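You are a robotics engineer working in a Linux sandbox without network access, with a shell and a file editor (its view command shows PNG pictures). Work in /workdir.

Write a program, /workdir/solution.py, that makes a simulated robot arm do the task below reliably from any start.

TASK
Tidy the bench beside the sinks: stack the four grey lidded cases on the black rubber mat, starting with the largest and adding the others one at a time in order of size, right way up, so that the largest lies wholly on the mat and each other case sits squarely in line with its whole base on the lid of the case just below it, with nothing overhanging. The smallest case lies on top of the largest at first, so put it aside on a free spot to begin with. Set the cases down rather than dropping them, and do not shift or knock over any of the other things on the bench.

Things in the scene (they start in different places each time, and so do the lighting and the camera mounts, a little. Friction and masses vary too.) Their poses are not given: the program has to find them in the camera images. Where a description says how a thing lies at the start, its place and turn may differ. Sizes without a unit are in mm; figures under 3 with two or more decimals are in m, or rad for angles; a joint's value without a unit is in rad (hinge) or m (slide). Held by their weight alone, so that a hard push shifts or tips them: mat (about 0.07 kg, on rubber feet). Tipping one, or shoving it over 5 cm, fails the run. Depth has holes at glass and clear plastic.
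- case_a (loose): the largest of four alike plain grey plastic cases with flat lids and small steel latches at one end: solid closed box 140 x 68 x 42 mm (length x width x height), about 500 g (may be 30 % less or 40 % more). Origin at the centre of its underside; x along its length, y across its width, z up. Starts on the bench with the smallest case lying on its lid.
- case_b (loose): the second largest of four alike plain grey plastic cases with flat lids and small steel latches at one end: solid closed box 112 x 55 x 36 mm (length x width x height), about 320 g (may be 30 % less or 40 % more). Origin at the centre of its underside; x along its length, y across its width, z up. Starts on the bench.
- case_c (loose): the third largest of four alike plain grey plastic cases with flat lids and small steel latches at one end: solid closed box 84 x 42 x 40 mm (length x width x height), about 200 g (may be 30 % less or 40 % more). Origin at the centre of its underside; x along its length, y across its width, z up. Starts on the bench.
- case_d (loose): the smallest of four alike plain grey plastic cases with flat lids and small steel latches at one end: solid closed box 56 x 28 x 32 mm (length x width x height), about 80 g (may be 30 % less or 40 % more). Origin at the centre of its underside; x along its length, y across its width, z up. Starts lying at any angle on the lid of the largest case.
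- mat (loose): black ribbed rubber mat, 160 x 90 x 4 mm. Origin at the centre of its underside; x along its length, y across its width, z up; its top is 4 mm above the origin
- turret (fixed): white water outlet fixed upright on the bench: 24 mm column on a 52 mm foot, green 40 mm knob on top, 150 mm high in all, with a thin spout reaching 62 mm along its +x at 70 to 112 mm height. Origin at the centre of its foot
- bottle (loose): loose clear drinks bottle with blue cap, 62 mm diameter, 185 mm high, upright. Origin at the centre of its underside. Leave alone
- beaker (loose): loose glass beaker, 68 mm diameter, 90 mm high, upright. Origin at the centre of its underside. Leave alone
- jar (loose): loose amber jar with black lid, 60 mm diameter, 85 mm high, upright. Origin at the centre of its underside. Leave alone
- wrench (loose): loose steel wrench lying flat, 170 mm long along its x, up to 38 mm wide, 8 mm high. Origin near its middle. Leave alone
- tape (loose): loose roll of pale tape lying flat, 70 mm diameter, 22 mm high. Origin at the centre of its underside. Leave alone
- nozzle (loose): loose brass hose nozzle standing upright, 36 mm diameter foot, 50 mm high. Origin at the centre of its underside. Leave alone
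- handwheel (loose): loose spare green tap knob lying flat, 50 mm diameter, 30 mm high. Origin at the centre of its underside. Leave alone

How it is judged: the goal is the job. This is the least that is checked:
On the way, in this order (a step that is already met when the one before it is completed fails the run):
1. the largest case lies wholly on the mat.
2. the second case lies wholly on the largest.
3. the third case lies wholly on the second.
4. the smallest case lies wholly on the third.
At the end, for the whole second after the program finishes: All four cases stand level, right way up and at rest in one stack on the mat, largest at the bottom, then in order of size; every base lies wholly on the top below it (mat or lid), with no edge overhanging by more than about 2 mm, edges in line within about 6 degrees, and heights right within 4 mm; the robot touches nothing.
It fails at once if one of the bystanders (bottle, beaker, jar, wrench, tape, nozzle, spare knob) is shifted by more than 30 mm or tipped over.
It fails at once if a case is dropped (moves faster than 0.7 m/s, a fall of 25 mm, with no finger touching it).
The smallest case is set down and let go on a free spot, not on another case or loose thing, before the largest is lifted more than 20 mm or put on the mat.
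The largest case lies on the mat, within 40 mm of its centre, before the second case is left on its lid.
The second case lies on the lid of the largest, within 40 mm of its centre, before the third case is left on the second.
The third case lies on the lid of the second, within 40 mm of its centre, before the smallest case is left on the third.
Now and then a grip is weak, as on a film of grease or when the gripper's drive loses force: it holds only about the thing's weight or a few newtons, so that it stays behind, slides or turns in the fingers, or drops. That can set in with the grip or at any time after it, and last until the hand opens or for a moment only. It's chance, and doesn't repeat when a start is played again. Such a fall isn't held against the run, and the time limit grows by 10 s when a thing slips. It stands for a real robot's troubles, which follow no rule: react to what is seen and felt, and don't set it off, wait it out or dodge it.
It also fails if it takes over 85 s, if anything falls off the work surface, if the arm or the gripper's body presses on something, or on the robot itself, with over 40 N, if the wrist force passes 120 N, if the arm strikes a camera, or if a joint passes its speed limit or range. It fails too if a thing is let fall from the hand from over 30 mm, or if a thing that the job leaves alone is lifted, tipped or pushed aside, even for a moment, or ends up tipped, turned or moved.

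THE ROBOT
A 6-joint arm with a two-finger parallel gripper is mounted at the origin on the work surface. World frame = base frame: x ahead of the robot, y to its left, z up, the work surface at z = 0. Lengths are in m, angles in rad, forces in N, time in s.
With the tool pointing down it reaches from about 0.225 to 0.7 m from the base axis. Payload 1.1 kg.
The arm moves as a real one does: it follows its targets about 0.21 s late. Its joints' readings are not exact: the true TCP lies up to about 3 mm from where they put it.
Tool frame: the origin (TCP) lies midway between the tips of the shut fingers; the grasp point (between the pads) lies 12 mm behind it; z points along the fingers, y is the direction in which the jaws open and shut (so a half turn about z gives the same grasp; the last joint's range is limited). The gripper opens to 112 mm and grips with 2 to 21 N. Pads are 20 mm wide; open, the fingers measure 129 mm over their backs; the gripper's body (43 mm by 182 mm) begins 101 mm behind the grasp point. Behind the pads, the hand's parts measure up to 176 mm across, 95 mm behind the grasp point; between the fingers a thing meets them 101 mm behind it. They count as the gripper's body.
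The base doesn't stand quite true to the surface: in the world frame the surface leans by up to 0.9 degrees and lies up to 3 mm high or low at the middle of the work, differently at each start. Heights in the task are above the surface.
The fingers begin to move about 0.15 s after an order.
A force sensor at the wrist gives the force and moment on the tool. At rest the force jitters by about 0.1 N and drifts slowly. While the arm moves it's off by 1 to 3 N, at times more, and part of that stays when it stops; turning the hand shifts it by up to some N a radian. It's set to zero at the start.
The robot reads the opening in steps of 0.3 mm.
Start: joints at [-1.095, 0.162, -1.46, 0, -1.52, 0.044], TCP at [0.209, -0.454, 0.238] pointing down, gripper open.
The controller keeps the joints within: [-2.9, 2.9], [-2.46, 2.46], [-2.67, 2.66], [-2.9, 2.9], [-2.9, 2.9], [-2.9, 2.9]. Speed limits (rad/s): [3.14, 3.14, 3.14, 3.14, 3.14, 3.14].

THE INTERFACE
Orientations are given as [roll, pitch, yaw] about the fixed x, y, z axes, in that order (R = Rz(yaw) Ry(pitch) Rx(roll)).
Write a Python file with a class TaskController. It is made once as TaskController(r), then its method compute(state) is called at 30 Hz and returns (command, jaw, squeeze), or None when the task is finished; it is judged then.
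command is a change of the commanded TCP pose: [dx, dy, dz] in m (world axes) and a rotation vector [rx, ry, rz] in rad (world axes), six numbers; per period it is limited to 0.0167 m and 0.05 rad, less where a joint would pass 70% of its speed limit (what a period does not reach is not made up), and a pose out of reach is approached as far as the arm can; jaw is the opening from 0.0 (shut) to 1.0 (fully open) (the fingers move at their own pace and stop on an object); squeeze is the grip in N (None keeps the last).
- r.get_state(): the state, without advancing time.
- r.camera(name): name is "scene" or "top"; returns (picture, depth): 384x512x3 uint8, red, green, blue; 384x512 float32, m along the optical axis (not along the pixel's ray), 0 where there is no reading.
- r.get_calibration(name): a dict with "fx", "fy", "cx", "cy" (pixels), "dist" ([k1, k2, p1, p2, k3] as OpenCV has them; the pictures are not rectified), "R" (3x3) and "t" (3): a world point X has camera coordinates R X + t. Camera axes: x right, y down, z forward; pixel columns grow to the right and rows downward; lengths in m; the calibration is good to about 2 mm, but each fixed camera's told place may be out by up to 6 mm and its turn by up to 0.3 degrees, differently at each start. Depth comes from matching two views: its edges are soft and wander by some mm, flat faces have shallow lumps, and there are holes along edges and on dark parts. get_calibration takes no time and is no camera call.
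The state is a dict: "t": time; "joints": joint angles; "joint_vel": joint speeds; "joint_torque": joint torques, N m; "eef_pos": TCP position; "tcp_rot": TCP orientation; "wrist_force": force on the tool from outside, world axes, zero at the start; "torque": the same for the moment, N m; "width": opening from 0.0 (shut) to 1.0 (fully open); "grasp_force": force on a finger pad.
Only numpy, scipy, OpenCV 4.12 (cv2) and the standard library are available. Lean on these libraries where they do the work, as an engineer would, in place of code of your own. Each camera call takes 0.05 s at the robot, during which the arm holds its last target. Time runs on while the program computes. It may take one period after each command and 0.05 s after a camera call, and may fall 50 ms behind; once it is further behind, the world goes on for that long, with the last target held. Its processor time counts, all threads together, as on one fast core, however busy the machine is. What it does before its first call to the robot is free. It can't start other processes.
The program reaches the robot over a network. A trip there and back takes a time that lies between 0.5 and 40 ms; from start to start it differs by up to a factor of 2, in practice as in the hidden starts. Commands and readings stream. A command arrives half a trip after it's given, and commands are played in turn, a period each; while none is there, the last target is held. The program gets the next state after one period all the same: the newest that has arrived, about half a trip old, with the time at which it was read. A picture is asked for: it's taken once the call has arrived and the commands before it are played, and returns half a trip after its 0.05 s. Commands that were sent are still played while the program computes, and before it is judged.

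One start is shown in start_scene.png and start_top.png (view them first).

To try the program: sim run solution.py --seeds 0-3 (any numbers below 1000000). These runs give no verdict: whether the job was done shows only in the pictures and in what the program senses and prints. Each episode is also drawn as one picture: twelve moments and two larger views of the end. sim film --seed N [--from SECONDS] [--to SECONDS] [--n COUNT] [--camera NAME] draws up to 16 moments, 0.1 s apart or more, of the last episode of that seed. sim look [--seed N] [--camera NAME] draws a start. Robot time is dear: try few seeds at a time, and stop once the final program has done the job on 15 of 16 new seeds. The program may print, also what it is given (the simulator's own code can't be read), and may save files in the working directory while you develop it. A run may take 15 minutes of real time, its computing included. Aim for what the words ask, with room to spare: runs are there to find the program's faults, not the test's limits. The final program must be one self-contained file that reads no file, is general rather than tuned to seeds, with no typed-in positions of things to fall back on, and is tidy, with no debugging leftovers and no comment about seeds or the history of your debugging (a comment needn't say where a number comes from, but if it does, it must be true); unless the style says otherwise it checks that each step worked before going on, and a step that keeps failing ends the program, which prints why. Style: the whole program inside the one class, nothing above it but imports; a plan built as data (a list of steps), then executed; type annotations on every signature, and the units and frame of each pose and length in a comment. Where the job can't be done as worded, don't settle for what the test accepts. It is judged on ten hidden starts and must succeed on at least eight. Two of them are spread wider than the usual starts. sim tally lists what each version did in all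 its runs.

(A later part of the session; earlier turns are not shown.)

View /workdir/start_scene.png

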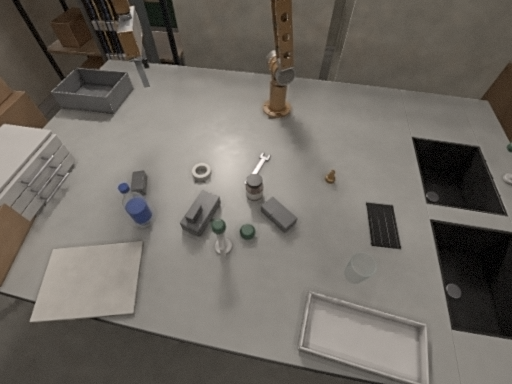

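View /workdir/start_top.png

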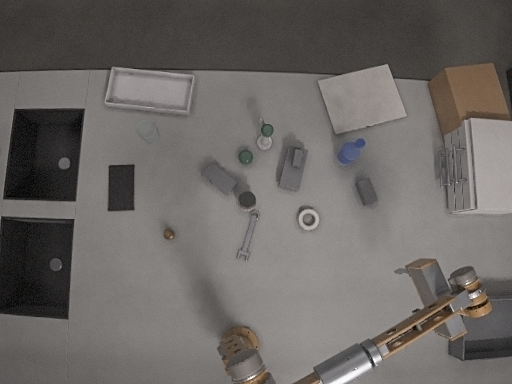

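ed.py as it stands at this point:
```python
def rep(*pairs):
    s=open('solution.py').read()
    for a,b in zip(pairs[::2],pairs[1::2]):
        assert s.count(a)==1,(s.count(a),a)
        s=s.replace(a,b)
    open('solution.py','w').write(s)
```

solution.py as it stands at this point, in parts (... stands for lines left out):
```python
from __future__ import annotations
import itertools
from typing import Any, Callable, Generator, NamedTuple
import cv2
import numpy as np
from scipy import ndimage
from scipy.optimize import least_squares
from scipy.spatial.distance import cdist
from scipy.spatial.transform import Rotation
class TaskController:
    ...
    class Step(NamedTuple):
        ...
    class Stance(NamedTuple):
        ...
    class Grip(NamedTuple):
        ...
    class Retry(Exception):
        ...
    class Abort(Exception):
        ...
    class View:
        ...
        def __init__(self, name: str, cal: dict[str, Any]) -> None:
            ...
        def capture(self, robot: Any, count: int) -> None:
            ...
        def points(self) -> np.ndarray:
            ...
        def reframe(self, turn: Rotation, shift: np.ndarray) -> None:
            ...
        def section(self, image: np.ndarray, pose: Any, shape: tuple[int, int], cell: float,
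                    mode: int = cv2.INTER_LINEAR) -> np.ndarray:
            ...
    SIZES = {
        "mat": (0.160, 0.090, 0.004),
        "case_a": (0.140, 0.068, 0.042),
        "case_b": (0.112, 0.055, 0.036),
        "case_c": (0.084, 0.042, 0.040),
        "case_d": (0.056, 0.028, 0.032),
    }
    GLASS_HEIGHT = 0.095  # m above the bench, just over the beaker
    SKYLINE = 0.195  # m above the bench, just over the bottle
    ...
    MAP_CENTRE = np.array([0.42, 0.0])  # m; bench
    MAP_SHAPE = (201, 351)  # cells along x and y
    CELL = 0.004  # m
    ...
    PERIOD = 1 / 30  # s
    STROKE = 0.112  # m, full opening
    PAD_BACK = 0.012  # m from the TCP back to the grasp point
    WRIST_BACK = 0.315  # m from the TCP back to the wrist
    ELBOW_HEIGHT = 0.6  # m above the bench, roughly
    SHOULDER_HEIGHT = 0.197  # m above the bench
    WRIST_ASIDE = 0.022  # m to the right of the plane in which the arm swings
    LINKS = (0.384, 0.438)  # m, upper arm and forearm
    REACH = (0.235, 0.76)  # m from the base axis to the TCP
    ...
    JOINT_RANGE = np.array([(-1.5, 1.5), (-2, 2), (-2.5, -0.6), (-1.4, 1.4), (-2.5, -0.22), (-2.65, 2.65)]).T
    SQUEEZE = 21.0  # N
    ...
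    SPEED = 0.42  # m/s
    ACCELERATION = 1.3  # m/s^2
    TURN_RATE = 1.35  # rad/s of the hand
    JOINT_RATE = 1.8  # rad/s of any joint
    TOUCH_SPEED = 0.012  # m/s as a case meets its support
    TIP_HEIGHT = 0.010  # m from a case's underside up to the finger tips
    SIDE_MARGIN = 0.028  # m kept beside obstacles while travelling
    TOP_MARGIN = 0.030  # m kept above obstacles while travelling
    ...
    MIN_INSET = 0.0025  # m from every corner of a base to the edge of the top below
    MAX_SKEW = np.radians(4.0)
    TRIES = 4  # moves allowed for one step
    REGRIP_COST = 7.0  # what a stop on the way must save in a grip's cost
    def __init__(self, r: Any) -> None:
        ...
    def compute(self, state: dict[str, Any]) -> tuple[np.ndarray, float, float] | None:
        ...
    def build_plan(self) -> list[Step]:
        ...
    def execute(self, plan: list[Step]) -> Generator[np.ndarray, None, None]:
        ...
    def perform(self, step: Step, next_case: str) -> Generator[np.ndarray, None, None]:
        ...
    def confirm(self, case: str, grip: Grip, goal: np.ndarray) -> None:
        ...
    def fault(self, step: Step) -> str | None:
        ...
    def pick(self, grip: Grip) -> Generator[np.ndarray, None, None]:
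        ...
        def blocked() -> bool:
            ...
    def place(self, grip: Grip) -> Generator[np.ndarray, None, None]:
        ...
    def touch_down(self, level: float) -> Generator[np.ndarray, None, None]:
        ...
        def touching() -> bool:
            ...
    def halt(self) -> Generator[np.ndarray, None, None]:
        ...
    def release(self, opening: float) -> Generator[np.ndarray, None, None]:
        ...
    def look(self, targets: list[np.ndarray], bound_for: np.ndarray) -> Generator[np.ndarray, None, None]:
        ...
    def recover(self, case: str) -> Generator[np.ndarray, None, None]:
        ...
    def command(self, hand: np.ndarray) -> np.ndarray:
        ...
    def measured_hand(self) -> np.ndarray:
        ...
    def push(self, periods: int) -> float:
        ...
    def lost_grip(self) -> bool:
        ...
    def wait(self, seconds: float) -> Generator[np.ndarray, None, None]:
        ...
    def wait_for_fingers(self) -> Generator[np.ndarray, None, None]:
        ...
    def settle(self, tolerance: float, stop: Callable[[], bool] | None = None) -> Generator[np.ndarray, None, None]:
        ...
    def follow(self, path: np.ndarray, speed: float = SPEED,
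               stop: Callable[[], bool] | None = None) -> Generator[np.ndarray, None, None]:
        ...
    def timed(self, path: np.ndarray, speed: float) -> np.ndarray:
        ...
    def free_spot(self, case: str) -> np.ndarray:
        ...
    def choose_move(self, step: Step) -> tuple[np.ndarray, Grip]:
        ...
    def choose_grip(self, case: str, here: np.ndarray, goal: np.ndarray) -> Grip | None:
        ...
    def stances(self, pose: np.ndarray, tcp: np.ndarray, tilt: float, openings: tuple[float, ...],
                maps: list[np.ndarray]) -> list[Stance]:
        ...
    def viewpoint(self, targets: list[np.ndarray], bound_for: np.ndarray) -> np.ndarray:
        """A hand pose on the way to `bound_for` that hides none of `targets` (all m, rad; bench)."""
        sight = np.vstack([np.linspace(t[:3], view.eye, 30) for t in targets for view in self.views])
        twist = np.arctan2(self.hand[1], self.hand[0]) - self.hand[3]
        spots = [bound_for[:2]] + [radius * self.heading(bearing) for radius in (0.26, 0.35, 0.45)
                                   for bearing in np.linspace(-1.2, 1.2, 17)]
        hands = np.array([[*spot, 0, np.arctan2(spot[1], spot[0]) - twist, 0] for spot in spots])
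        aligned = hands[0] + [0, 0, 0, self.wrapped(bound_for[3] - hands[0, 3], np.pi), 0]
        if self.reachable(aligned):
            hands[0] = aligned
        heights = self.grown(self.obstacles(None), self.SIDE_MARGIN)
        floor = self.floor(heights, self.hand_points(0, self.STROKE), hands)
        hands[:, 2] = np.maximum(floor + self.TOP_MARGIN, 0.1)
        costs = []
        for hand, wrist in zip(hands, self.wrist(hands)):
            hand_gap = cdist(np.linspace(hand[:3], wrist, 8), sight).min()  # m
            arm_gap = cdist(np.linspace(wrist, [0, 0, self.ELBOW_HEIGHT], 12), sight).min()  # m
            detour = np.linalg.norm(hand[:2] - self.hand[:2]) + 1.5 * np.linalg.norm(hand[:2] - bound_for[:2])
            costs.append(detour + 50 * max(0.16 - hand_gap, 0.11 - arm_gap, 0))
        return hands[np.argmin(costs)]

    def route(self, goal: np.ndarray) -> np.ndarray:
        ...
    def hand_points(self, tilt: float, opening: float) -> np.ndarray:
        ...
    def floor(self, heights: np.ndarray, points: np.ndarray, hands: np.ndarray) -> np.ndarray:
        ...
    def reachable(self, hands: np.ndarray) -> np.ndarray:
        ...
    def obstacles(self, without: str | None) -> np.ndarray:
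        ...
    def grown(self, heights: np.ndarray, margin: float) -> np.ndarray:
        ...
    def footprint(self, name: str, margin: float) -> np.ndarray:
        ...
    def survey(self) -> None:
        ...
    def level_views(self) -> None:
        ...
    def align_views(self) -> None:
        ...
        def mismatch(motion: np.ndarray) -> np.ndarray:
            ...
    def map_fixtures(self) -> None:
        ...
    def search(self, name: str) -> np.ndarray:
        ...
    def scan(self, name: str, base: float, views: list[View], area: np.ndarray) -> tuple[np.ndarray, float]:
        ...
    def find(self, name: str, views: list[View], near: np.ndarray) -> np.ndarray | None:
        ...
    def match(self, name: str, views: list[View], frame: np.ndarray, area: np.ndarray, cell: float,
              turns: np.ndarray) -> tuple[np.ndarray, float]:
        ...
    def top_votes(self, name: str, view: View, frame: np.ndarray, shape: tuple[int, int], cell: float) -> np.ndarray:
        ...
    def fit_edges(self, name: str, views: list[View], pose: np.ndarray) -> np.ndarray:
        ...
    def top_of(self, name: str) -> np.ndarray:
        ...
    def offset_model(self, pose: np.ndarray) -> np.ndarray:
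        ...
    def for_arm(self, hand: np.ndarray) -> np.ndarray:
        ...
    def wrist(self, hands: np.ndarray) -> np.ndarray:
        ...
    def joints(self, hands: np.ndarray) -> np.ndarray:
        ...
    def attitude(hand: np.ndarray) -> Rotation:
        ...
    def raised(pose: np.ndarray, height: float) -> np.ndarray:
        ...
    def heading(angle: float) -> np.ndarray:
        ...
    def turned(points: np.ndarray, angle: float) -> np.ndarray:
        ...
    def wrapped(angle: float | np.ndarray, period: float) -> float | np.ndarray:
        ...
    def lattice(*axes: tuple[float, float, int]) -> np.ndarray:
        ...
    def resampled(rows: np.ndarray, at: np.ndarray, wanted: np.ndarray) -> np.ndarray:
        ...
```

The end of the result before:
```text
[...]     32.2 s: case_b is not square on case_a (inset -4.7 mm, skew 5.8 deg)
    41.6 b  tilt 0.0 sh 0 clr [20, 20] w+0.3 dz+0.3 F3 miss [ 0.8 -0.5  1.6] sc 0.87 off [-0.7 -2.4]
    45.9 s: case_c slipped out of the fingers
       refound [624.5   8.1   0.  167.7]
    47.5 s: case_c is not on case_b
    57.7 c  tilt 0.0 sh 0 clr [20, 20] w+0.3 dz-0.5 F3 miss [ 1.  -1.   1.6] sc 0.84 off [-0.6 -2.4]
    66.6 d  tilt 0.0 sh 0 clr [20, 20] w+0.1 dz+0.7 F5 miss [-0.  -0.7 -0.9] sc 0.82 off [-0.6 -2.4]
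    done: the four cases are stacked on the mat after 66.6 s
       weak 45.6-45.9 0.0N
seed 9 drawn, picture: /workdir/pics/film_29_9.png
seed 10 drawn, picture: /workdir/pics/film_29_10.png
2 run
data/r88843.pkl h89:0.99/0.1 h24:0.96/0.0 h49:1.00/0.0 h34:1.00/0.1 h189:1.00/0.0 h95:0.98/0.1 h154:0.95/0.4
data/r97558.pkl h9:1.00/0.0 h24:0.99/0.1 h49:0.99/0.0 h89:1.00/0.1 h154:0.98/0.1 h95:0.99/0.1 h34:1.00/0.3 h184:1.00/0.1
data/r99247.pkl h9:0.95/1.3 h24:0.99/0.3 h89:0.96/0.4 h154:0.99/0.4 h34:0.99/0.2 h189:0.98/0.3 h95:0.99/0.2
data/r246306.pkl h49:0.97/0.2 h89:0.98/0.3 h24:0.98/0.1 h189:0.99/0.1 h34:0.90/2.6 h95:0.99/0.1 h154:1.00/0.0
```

```bash
cd /workdir; sed -n 96,420p solution.py; awk 'length>120{print FILENAME":"NR}' solution.py; wc -l solution.py
```

```text
        "case_a": (0.140, 0.068, 0.042),
        "case_b": (0.112, 0.055, 0.036),
        "case_c": (0.084, 0.042, 0.040),
        "case_d": (0.056, 0.028, 0.032),
    }
    GLASS_HEIGHT = 0.095  # m above the bench, just over the beaker
    SKYLINE = 0.195  # m above the bench, just over the bottle

    # The obstacle map covers the arm's reach.
    MAP_CENTRE = np.array([0.42, 0.0])  # m; bench
    MAP_SHAPE = (201, 351)  # cells along x and y
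    CELL = 0.004  # m

    # The robot.
    PERIOD = 1 / 30  # s
    STROKE = 0.112  # m, full opening
    PAD_BACK = 0.012  # m from the TCP back to the grasp point
    WRIST_BACK = 0.315  # m from the TCP back to the wrist
    ELBOW_HEIGHT = 0.6  # m above the bench, roughly
    SHOULDER_HEIGHT = 0.197  # m above the bench
    WRIST_ASIDE = 0.022  # m to the right of the plane in which the arm swings
    LINKS = (0.384, 0.438)  # m, upper arm and forearm
    REACH = (0.235, 0.76)  # m from the base axis to the TCP
    # The range used of each joint (rad), short of its stops and of a straight elbow or wrist.
    JOINT_RANGE = np.array([(-1.5, 1.5), (-2, 2), (-2.5, -0.6), (-1.4, 1.4), (-2.5, -0.22), (-2.65, 2.65)]).T
    SQUEEZE = 21.0  # N

    # Motion.
    SPEED = 0.42  # m/s
    ACCELERATION = 1.3  # m/s^2
    TURN_RATE = 1.35  # rad/s of the hand
    JOINT_RATE = 1.8  # rad/s of any joint
    TOUCH_SPEED = 0.012  # m/s as a case meets its support
    TIP_HEIGHT = 0.010  # m from a case's underside up to the finger tips
    SIDE_MARGIN = 0.028  # m kept beside obstacles while travelling
    TOP_MARGIN = 0.030  # m kept above obstacles while travelling

    # What counts as well placed.
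    MIN_INSET = 0.0025  # m from every corner of a base to the edge of the top below
    MAX_SKEW = np.radians(4.0)

    TRIES = 4  # moves allowed for one step
    REGRIP_COST = 7.0  # what a stop on the way must save in a grip's cost

    def __init__(self, r: Any) -> None:
        self.robot = r
        self.views = [self.View(name, r.get_calibration(name)) for name in ("top", "scene")]
        self.state = r.get_state()
        self.pushes: list[float] = []  # upward wrist force in each period (N; world)
        self.bench_turn = Rotation.identity()  # bench axes in the world frame
        self.bench_origin = np.zeros(3)  # m; world
        self.hand = np.zeros(5)  # commanded hand pose (m, rad; bench)
        self.target_known = False  # the controller's own target shows only once the arm has moved and settled
        self.opening = self.STROKE  # commanded, m
        self.held: TaskController.Grip | None = None
        self.poses: dict[str, np.ndarray] = {}  # things' poses (m, rad; bench)
        self.fixtures = np.zeros(self.MAP_SHAPE, np.float32)  # height of all other things (m; bench)
        self.blank = np.zeros(self.MAP_SHAPE, bool)  # cells that look like bare bench
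        # Centre (m; bench) of each cell of the map.
        self.cells = self.MAP_CENTRE + self.CELL * (
            np.moveaxis(np.indices(self.MAP_SHAPE), 0, -1) - np.array(self.MAP_SHAPE) // 2)
        # The arm reckons a point to lie at offset_model(point) @ offset from where the cameras see it.
        self.offset = np.zeros(6)  # m, m/m, m/m for x, then for y; bench
        self.offset_cov = np.diag(np.tile([0.004, 0.006, 0.006], 2) ** 2)
        self.program = self.execute(self.build_plan())

    def compute(self, state: dict[str, Any]) -> tuple[np.ndarray, float, float] | None:
        self.state = state
        self.pushes.append(state["wrist_force"][2])
        command = next(self.program, None)
        return None if command is None else (command, self.opening / self.STROKE, self.SQUEEZE)

    # ------------------------------------------------------------------ the plan

    def build_plan(self) -> list[Step]:
        names = list(self.SIZES)
        return [self.Step(names[-1], "bench")] + [self.Step(*pair) for pair in zip(names[1:], names)]

    def execute(self, plan: list[Step]) -> Generator[np.ndarray, None, None]:
        try:
            self.survey()
            yield from self.wait(0.1)
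            self.hand = self.measured_hand()
            for step, following in zip(plan, plan[1:] + plan[-1:]):
                yield from self.perform(step, following.case)
            print(f"done: the four cases are stacked on the mat after {self.state['t']:.1f} s")
        except self.Abort as reason:
            print(f"stopped: {reason}")

    def perform(self, step: Step, next_case: str) -> Generator[np.ndarray, None, None]:
        """Moves one case and checks the result, trying again from wherever the case ends up."""
        for _ in range(self.TRIES):
            goal, grip = self.choose_move(step)
            try:
                yield from self.pick(grip)
                yield from self.place(grip)
                self.poses[step.case] = goal
                yield from self.look([goal], self.poses[next_case])
                self.confirm(step.case, grip, goal)
            except self.Retry as reason:
                print(f"{self.state['t']:.1f} s: {step.case} {reason}")
                yield from self.recover(step.case)
            fault = self.fault(step)
            if fault is None:
                return
            print(f"{self.state['t']:.1f} s: {step.case} {fault}")
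        raise self.Abort(f"after {self.TRIES} tries {step.case} {fault}")

    def confirm(self, case: str, grip: Grip, goal: np.ndarray) -> None:
        """Finds the case just left at `goal` (m, rad; bench) and learns from how far it is off."""
        seen = self.find(case, self.views, goal)
        if seen is None:
            raise self.Retry("is not where it was set down")
        # The jaws centre a case across its width, but an error along its length is carried over.
        along = self.heading(grip.place.hand[3])
        carried = np.outer(along, self.heading(grip.pick.hand[3]))
        model = self.offset_model(goal) - carried @ self.offset_model(grip.pick.hand)
        miss = goal[:2] - seen[:2]  # m; bench
        sight_var = (0.0022 if goal[2] > 0.01 else 0.0012) ** 2  # m^2; a stack's edges are hard to tell apart
        hand_cov = 0.0007 ** 2 * np.eye(2) + 0.0015 ** 2 * np.outer(along, along)  # m^2
        weight = np.linalg.inv(model @ self.offset_cov @ model.T + hand_cov + sight_var * np.eye(2))
        if miss @ weight @ miss < 3.5 ** 2:  # anything larger is a slip, not an offset
            gain = self.offset_cov @ model.T @ weight
            self.offset += gain @ miss
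            self.offset_cov -= gain @ model @ self.offset_cov
            seen[:2] += sight_var * weight @ miss
            if abs(seen[3] - goal[3]) < np.radians(7):  # the flat pads fix the turn better than the cameras
                seen[3] += 0.6 * (goal[3] - seen[3])
        self.poses[case] = seen

    def fault(self, step: Step) -> str | None:
        """What is wrong with the way the step's case lies, if anything."""
        pose = self.poses[step.case]
        if step.onto == "bench":
            below = self.obstacles(step.case)[self.footprint(step.case, 0.025)]
            return None if pose[2] < 0.002 and below.max() < 0.002 else "is not on a free spot"
        top = self.top_of(step.onto)
        if abs(pose[2] - top[2]) > 0.006 or np.linalg.norm(pose[:2] - top[:2]) > 0.04:
            return f"is not on {step.onto}"
        signs = np.array(list(itertools.product((-0.5, 0.5), repeat=2)))
        corners = pose[:2] + self.turned(signs * self.SIZES[step.case][:2], pose[3])  # m; bench
        inset = np.min(np.array(self.SIZES[step.onto][:2]) / 2 - abs(self.turned(corners - top[:2], -top[3])))
        skew = abs(self.wrapped(pose[3] - top[3], np.pi))
        if inset < self.MIN_INSET or skew > self.MAX_SKEW:
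            return f"is not square on {step.onto} (inset {inset * 1e3:.1f} mm, skew {np.degrees(skew):.1f} deg)"
        return None

    # ------------------------------------------------------------------ actions

    def pick(self, grip: Grip) -> Generator[np.ndarray, None, None]:
        """Grips the case and lifts it clear."""
        _, width, height = self.SIZES[grip.case]
        target = self.for_arm(grip.pick.hand)
        self.opening = grip.pick.opening
        yield from self.follow(self.route(target))
        if not self.target_known:
            yield from self.wait(0.9)
            self.hand, self.target_known = self.measured_hand(), True
        yield from self.settle(0.004)
        free = self.push(4)  # N

        def blocked() -> bool:
            return self.push(1) - free > 7.0

        yield from self.follow(np.array([self.hand, target]), 0.11, blocked)
        yield from self.settle(0.005, blocked)
        if blocked():
            yield from self.halt()
            raise self.Retry("could not be reached: the fingers met something")
        self.opening = 0.0
        yield from self.wait_for_fingers()
        gap = self.state["width"] * self.STROKE  # m
        if not -0.0012 < gap - width < 0.003:
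            yield from self.release(grip.pick.opening)
            raise self.Retry(f"lies askew or on its side in the jaws ({gap * 1e3:.1f} mm apart)")
        self.held = grip
        # Lifting the tips past the lid's level shows whether the case comes along.
        yield from self.follow(np.array([self.hand, self.raised(self.hand, height - 0.002)]), 0.1)
        yield from self.wait(0.25)
        if self.state["grasp_force"] < 0.7 * self.SQUEEZE:
            yield from self.touch_down(target[2])
            yield from self.release(grip.pick.opening)
            raise self.Retry("was held too weakly to be carried")

    def place(self, grip: Grip) -> Generator[np.ndarray, None, None]:
        """Carries the case to its place, sets it down and lets go."""
        target = self.for_arm(grip.place.hand)
        yield from self.follow(self.route(target))
        yield from self.settle(0.006)
        yield from self.touch_down(target[2])
        yield from self.release(grip.place.opening)

    def touch_down(self, level: float) -> Generator[np.ndarray, None, None]:
        """Lowers the held case until it is borne; `level` is the expected TCP height (m; bench)."""
        yield from self.wait(0.1)
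        hanging = self.push(4)  # N

        def touching() -> bool:
            return self.push(2) - hanging > 4.0

        yield from self.follow(np.array([self.hand, self.raised(self.hand, level + 0.007 - self.hand[2])]),
                               0.07, touching)
        yield from self.settle(0.0025, touching)
        if not touching():
            hanging = self.push(4)
        while self.hand[2] > level - 0.009:
            # An early touch is one end of a case that hangs askew: a firmer push lays it flat.
            early = self.measured_hand()[2] > level + 0.007
            if self.push(2) - hanging > (12.0 if early else 2.0):
                break
            yield self.command(self.raised(self.hand, -self.TOUCH_SPEED * self.PERIOD))
        yield from self.halt()

    def halt(self) -> Generator[np.ndarray, None, None]:
        """Ends a downward push by taking back the target's lead over the lagging arm."""
        stop = self.raised(self.hand, self.measured_hand()[2] - self.hand[2])
        for hand in np.linspace(self.hand, stop, 2 + int(abs(stop[2] - self.hand[2]) / 0.01))[1:]:
            yield self.command(hand)

    def release(self, opening: float) -> Generator[np.ndarray, None, None]:
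        """Opens the jaws to `opening` (m)."""
        self.held, self.opening = None, opening
        yield from self.wait_for_fingers()

    def look(self, targets: list[np.ndarray], bound_for: np.ndarray) -> Generator[np.ndarray, None, None]:
        """Takes pictures of `targets` on the way to `bound_for` (poses; m, rad; bench)."""
        yield from self.follow(self.route(self.viewpoint(targets, bound_for)))
        yield from self.settle(0.02)
        for view in self.views:
            view.capture(self.robot, 2)

    def recover(self, case: str) -> Generator[np.ndarray, None, None]:
        """Backs the hand away and finds everything again."""
        self.held = None
        last_seen = np.r_[self.hand[:2], 0.0, self.hand[3]]  # m, rad; bench
        yield from self.follow(np.array([self.hand, self.raised(self.hand, 0.07)]))
        yield from self.look([last_seen, *self.poses.values()], last_seen)
        self.poses[case] = self.search(case)
        for name, old in self.poses.items():
            covered = self.obstacles(name)[self.footprint(name, -0.004)].max() > self.top_of(name)[2]
            if name != case and not covered:
                pose = self.find(name, self.views, old)
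                if pose is None:
                    self.poses[name] = self.search(name)
                elif np.linalg.norm((pose - old) * [1, 1, 0, 0.07]) > 0.005:  # m, the turn taken at 0.07 m
                    self.poses[name] = pose

    # ------------------------------------------------------------------ moving the arm

    def command(self, hand: np.ndarray) -> np.ndarray:
        """The command (m, rad; world) that takes the target to `hand` (m, rad; bench)."""
        shift = self.bench_turn.apply(hand[:3] - self.hand[:3])
        turn = self.bench_turn.apply((self.attitude(hand) * self.attitude(self.hand).inv()).as_rotvec())
        self.hand = hand.copy()
        return np.r_[shift, turn]

    def measured_hand(self) -> np.ndarray:
        """The hand pose by the joints' readings (m, rad; bench)."""
        position = self.bench_turn.inv().apply(self.state["eef_pos"] - self.bench_origin)
        _, tilt, yaw = (self.bench_turn.inv() * Rotation.from_euler("xyz", self.state["tcp_rot"])).as_euler("xyz")
        return np.r_[position, self.hand[3] + self.wrapped(yaw - self.hand[3], 2 * np.pi), tilt]

    def push(self, periods: int) -> float:
        """The upward force on the hand (N), averaged over the last few periods."""
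        return float(np.mean(self.pushes[-periods:]))

    def lost_grip(self) -> bool:
        return self.held is not None and self.state["width"] * self.STROKE < self.SIZES[self.held.case][1] - 0.006

    def wait(self, seconds: float) -> Generator[np.ndarray, None, None]:
        for _ in range(round(seconds / self.PERIOD)):
            yield np.zeros(6)
            if self.lost_grip():
                raise self.Retry("slipped out of the fingers")

    def wait_for_fingers(self) -> Generator[np.ndarray, None, None]:
        yield from self.wait(0.27)
        for _ in range(20):
            before = self.state["width"]
            yield from self.wait(2 * self.PERIOD)
            gap = self.state["width"] * self.STROKE  # m
            stalled = abs(self.state["width"] - before) < 0.004 and self.state["grasp_force"] > 0.3
            if abs(gap - self.opening) < 0.003 or (stalled and self.opening < gap):
                return

    def settle(self, tolerance: float, stop: Callable[[], bool] | None = None) -> Generator[np.ndarray, None, None]:
        """Waits until the hand is within `tolerance` (m) of its target."""
        for _ in range(40):
            error = (self.measured_hand() - self.hand) * [1, 1, 1, 0.1, 0.1]  # m, turns taken at 0.1 m
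            if np.linalg.norm(error) < tolerance or (stop and stop()):
                return
            yield from self.wait(self.PERIOD)
        # The controller drops what it cannot follow in a period: make that up.
        target, self.hand = self.hand, self.measured_hand()
        yield from self.follow(np.array([self.hand, target]), 0.1, stop)
        yield from self.wait(0.3)

    def follow(self, path: np.ndarray, speed: float = SPEED,
               stop: Callable[[], bool] | None = None) -> Generator[np.ndarray, None, None]:
        """Moves through the hand poses `path` (m, rad; bench) at up to `speed` (m/s)."""
        for hand in self.timed(path, speed):
            yield self.command(hand)
            if self.lost_grip():
                raise self.Retry("slipped out of the fingers")
            if stop and stop():
                return

    def timed(self, path: np.ndarray, speed: float) -> np.ndarray:
        """One hand pose per period along `path` (m, rad; bench), within the motion limits."""
        scale = np.array([1, 1, 1, 0.15, 0.3])  # m of path per m or rad
        run = np.r_[0, np.cumsum(np.linalg.norm(np.diff(path, axis=0) * scale, axis=1))]
        if run[-1] < 1e-4:
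            return path[-1:]
        path = self.resampled(path, run, np.linspace(0, run[-1], max(int(run[-1] / 0.002), 20)))
        padded = np.pad(path, ((16, 16), (0, 0)), "reflect", reflect_type="odd")
        path = ndimage.gaussian_filter1d(padded, 4, axis=0)[16:-16]
        steps = np.linalg.norm(np.diff(path, axis=0) * scale, axis=1) + 1e-9
        run = np.r_[0, np.cumsum(steps)]
        slope = np.gradient(path, run, axis=0)
        bend = np.linalg.norm(np.gradient(slope * scale, run, axis=0), axis=1)
        limit = np.max([np.linalg.norm(slope[:, :3], axis=1) / speed,
                        np.linalg.norm(slope[:, 3:], axis=1) / self.TURN_RATE,
                        abs(np.gradient(self.joints(path), run, axis=0)).max(axis=1) / self.JOINT_RATE,
                        np.sqrt(bend / self.ACCELERATION)], axis=0) ** -2.0  # squared speed
        limit[[0, -1]] = 0
848 solution.py
```

```bash
cd /workdir; python3 - <<'E'
from ed import rep
rep('''        if blocked():
            yield from self.halt()
''','''        if blocked():
''','self.raised(self.hand, self.measured_hand()[2] - self.hand[2])','self.raised(self.hand, max(self.measured_hand()[2] - self.hand[2], 0))',
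'''self.hand[3]]  # m, rad; bench
''','''self.hand[3]]  # m, rad; bench
        yield from self.halt()
''','twist = np.arctan2(self.hand[1], self.hand[0]) - self.hand[3]','twist = np.clip(np.arctan2(self.hand[1], self.hand[0]) - self.hand[3], -2.5, 2.5)  # rad, the last joint',
'''        costs = []
''','''        hands = hands[self.reachable(hands)]
        costs = []
''')
E
sim run solution.py --seeds 100-107
```

```text
seed 100: ran (60.46 s, 1.77 s of it while the program computed)
  peaks (forces smoothed over 0.04 s; joint_speed as a share of its limit): {'wrist_N': 7.09, 'joint_speed': 0.55}
  printed:
    9.0 s: case_d was held too weakly to be carried
    10.4 s: case_d is not on a free spot
    done: the four cases are stacked on the mat after 58.8 s
seed 101: ran (48.36 s, 1.37 s of it while the program computed)
  peaks (forces smoothed over 0.04 s; joint_speed as a share of its limit): {'wrist_N': 7.9, 'joint_speed': 0.48}
  printed:
    done: the four cases are stacked on the mat after 46.7 s
seed 102: ran (63.92 s, 1.88 s of it while the program computed)
  peaks (forces smoothed over 0.04 s; joint_speed as a share of its limit): {'wrist_N': 7.02, 'joint_speed': 0.56}
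  printed:
    40.4 s: case_c slipped out of the fingers
    42.2 s: case_c is not on case_b
    done: the four cases are stacked on the mat after 62.2 s
seed 103: ran (60.14 s, 1.92 s of it while the program computed)
  peaks (forces smoothed over 0.04 s; joint_speed as a share of its limit): {'wrist_N': 7.27, 'joint_speed': 0.52}
  printed:
    15.1 s: case_a slipped out of the fingers
    16.5 s: case_a is not on mat
    28.8 s: case_b slipped out of the fingers
    30.3 s: case_b is not on case_a
    done: the four cases are stacked on the mat after 58.5 s
seed 104: ran (50.23 s, 1.25 s of it while the program computed)
  peaks (forces smoothed over 0.04 s; joint_speed as a share of its limit): {'wrist_N': 6.46, 'joint_speed': 0.52}
  printed:
    done: the four cases are stacked on the mat after 48.6 s
seed 105: ran (54.03 s, 1.52 s of it while the program computed)
  peaks (forces smoothed over 0.04 s; joint_speed as a share of its limit): {'wrist_N': 7.03, 'joint_speed': 0.54}
  printed:
    done: the four cases are stacked on the mat after 52.4 s
seed 106: ran (49.3 s, 1.2 s of it while the program computed)
  peaks (forces smoothed over 0.04 s; joint_speed as a share of its limit): {'wrist_N': 5.83, 'joint_speed': 0.49}
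  printed:
    done: the four cases are stacked on the mat after 47.7 s
seed 107: ran (57.53 s, 1.76 s of it while the program computed)
  peaks (forces smoothed over 0.04 s; joint_speed as a share of its limit): {'wrist_N': 7.33, 'joint_speed': 0.57}
  printed:
    45.4 s: case_d slipped out of the fingers
    47.0 s: case_d is not on case_c
    done: the four cases are stacked on the mat after 55.9 s
seed 100 drawn, picture: /workdir/pics/film_37_100.png
seed 101 drawn, picture: /workdir/pics/film_37_101.png
seed 102 drawn, picture: /workdir/pics/film_37_102.png
seed 103 drawn, picture: /workdir/pics/film_37_103.png
seed 104 drawn, picture: /workdir/pics/film_37_104.png
seed 105 drawn, picture: /workdir/pics/film_37_105.png
seed 106 drawn, picture: /workdir/pics/film_37_106.png
seed 107 drawn, picture: /workdir/pics/film_37_107.png
8 run
```

```bash
cd /workdir; sim run solution.py --seeds 108-115; sim film --seed 100 --n 2 --camera top; python3 -c "
import cv2,glob
for f in glob.glob('pics/part*100*'):print(f,cv2.imread(f).shape)"
```

```text
seed 108: ran (46.95 s, 1.2 s of it while the program computed)
  peaks (forces smoothed over 0.04 s; joint_speed as a share of its limit): {'wrist_N': 4.84, 'joint_speed': 0.4}
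  printed:
    done: the four cases are stacked on the mat after 45.3 s
seed 109: ran (50.8 s, 1.18 s of it while the program computed)
  peaks (forces smoothed over 0.04 s; joint_speed as a share of its limit): {'wrist_N': 4.74, 'joint_speed': 0.55}
  printed:
    done: the four cases are stacked on the mat after 49.1 s
seed 110: ran (55.45 s, 1.48 s of it while the program computed)
  peaks (forces smoothed over 0.04 s; joint_speed as a share of its limit): {'wrist_N': 7.42, 'joint_speed': 0.58}
  printed:
    done: the four cases are stacked on the mat after 53.8 s
seed 111: ran (60.83 s, 2.07 s of it while the program computed)
  peaks (forces smoothed over 0.04 s; joint_speed as a share of its limit): {'wrist_N': 7.4, 'joint_speed': 0.49}
  printed:
    33.0 s: case_c slipped out of the fingers
    34.5 s: case_c is not on case_b
    49.5 s: case_d slipped out of the fingers
    50.9 s: case_d is not on case_c
    done: the four cases are stacked on the mat after 59.2 s
seed 112: ran (55.07 s, 1.57 s of it while the program computed)
  peaks (forces smoothed over 0.04 s; joint_speed as a share of its limit): {'wrist_N': 6.15, 'joint_speed': 0.5}
  printed:
    done: the four cases are stacked on the mat after 53.4 s
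seed 113: ran (46.73 s, 1.27 s of it while the program computed)
  peaks (forces smoothed over 0.04 s; joint_speed as a share of its limit): {'wrist_N': 5.83, 'joint_speed': 0.56}
  printed:
    done: the four cases are stacked on the mat after 45.1 s
seed 114: ran (49.68 s, 1.23 s of it while the program computed)
  peaks (forces smoothed over 0.04 s; joint_speed as a share of its limit): {'wrist_N': 4.41, 'joint_speed': 0.54}
  printed:
    done: the four cases are stacked on the mat after 48.1 s
seed 115: ran (49.03 s, 1.12 s of it while the program computed)
  peaks (forces smoothed over 0.04 s; joint_speed as a share of its limit): {'wrist_N': 5.71, 'joint_speed': 0.55}
  printed:
    done: the four cases are stacked on the mat after 47.4 s
seed 108 drawn, picture: /workdir/pics/film_45_108.png
seed 109 drawn, picture: /workdir/pics/film_45_109.png
seed 110 drawn, picture: /workdir/pics/film_45_110.png
seed 111 drawn, picture: /workdir/pics/film_45_111.png
seed 112 drawn, picture: /workdir/pics/film_45_112.png
seed 113 drawn, picture: /workdir/pics/film_45_113.png
seed 114 drawn, picture: /workdir/pics/film_45_114.png
seed 115 drawn, picture: /workdir/pics/film_45_115.png
8 run
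picture: /workdir/pics/part_1_100.png
pics/part_1_100.png (450, 1200, 3)
```

```bash
cd /workdir; for s in $(seq 101 115); do sim film --seed $s --n 2 --camera top >/dev/null; done; python3 - <<'E'
import cv2,glob,numpy as np
A=[];B=[]
for s in range(100,116):
    im=cv2.imread(glob.glob(f'pics/part*_{s}.png')[0],0);a,b=im[90:320,80:500],im[90:320,680:1100]
    o=np.clip(np.dstack([a,a,b])*1.5,0,255).astype('u1');cv2.putText(o,str(s),(3,222),0,.5,(0,255,255));A.append(o)
    f=cv2.imread(glob.glob(f'pics/film*_{s}.png')[0])[800:1010,710:1110];f=np.clip(f*1.4,0,255).astype('u1');cv2.putText(f,str(s),(3,20),0,.5,(0,255,255));B.append(f)
for n,X in(('a',A),('b',B)):cv2.imwrite(n+'.png',cv2.resize(np.vstack([np.hstack(X[i:i+4]) for i in range(0,16,4)]),None,fx=1.18,fy=1.18,interpolation=cv2.INTER_CUBIC))
import ast
t=ast.parse(open('solution.py').read());print([type(n).__name__ for n in t.body],[n.name for n in ast.walk(t) if isinstance(n,ast.FunctionDef) and (n.returns is None or any(a.annotation is None and a.arg!='self' for a in n.args.args))])
E
sim tally
```

View /workdir/a.png

View /workdir/b.png

```text
['ImportFrom', 'Import', 'ImportFrom', 'Import', 'Import', 'ImportFrom', 'ImportFrom', 'ImportFrom', 'ImportFrom', 'ClassDef'] []
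version 1, cap.py: 8 runs, on seeds 0-7; peak wrist force 0 N, highest fall 0 mm, largest shift of a thing to be left alone 0 mm
version 2, probe.py: 1 runs, on seeds 0; peak wrist force 22 N, highest fall 0 mm, largest shift of a thing to be left alone 0 mm
version 3, dev.py: 2 runs, on seeds 0-1; peak wrist force 12 N, highest fall 0 mm, largest shift of a thing to be left alone 0 mm
version 4, dev.py: 6 runs, on seeds 2-7; peak wrist force 10 N, highest fall 6 mm, largest shift of a thing to be left alone 0 mm
version 5, dev.py: 8 runs, on seeds 8-15; peak wrist force 8 N, highest fall 0 mm, largest shift of a thing to be left alone 0 mm
version 6, dev.py: 2 runs, on seeds 12-13; peak wrist force 7 N, highest fall 0 mm, largest shift of a thing to be left alone 0 mm
version 7, inj.py: 2 runs, on seeds 9-10; peak wrist force 7 N, highest fall 75 mm, largest shift of a thing to be left alone 2 mm
version 8, solution.py as it stands: 16 runs, on seeds 100-115; peak wrist force 8 N, highest fall 0 mm, largest shift of a thing to be left alone 0 mm
```

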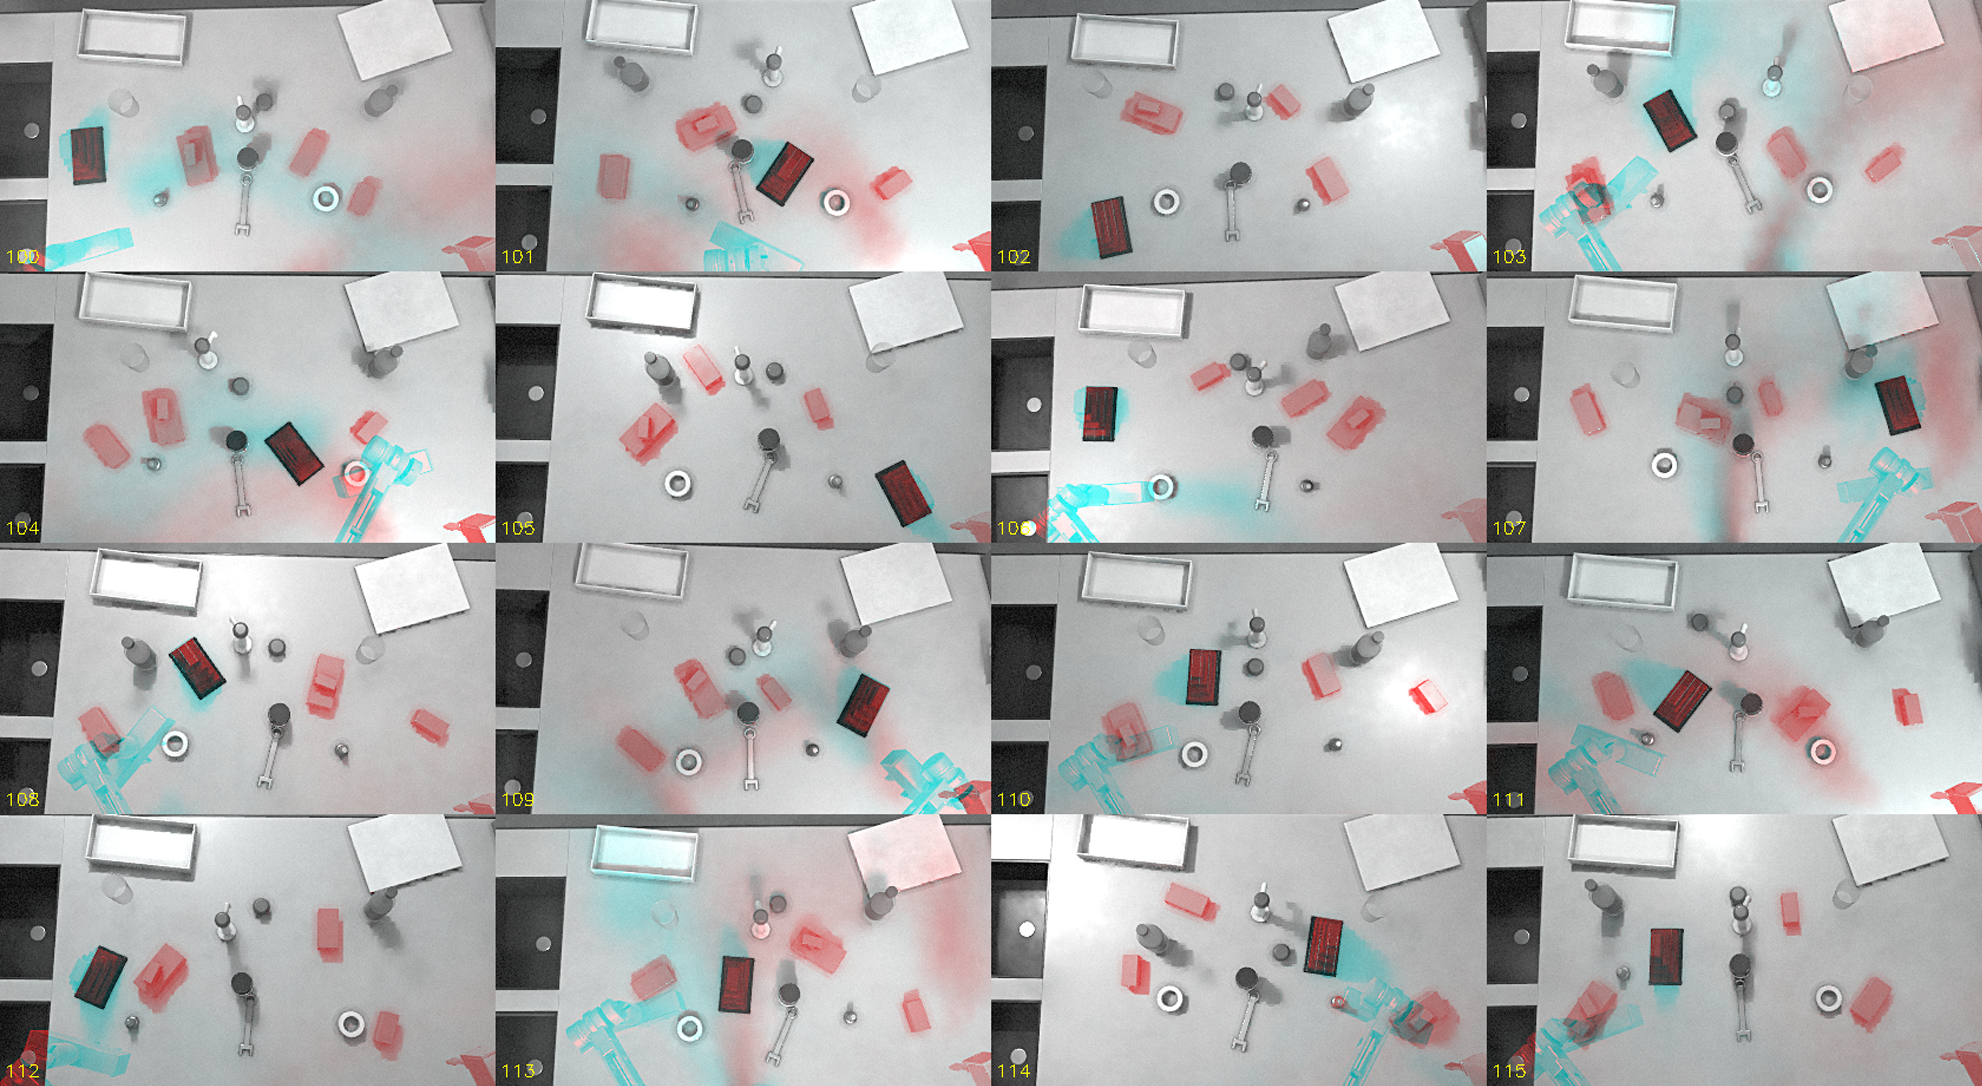

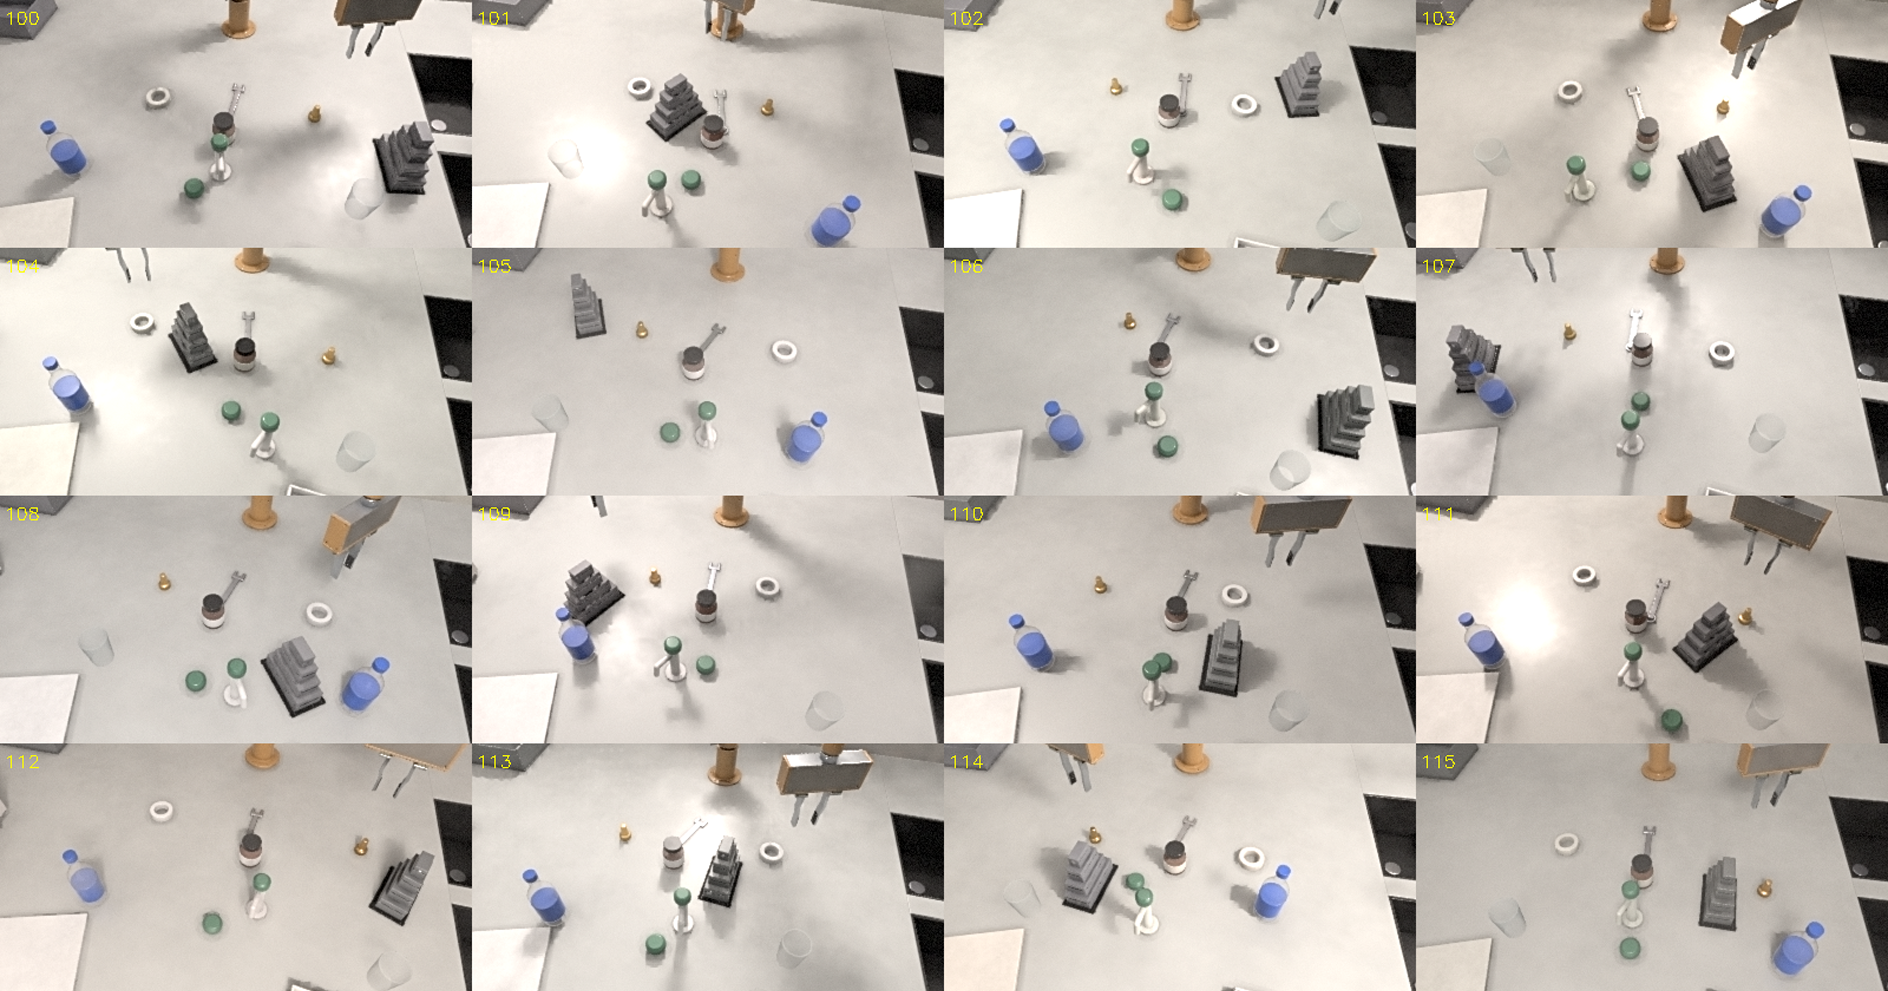

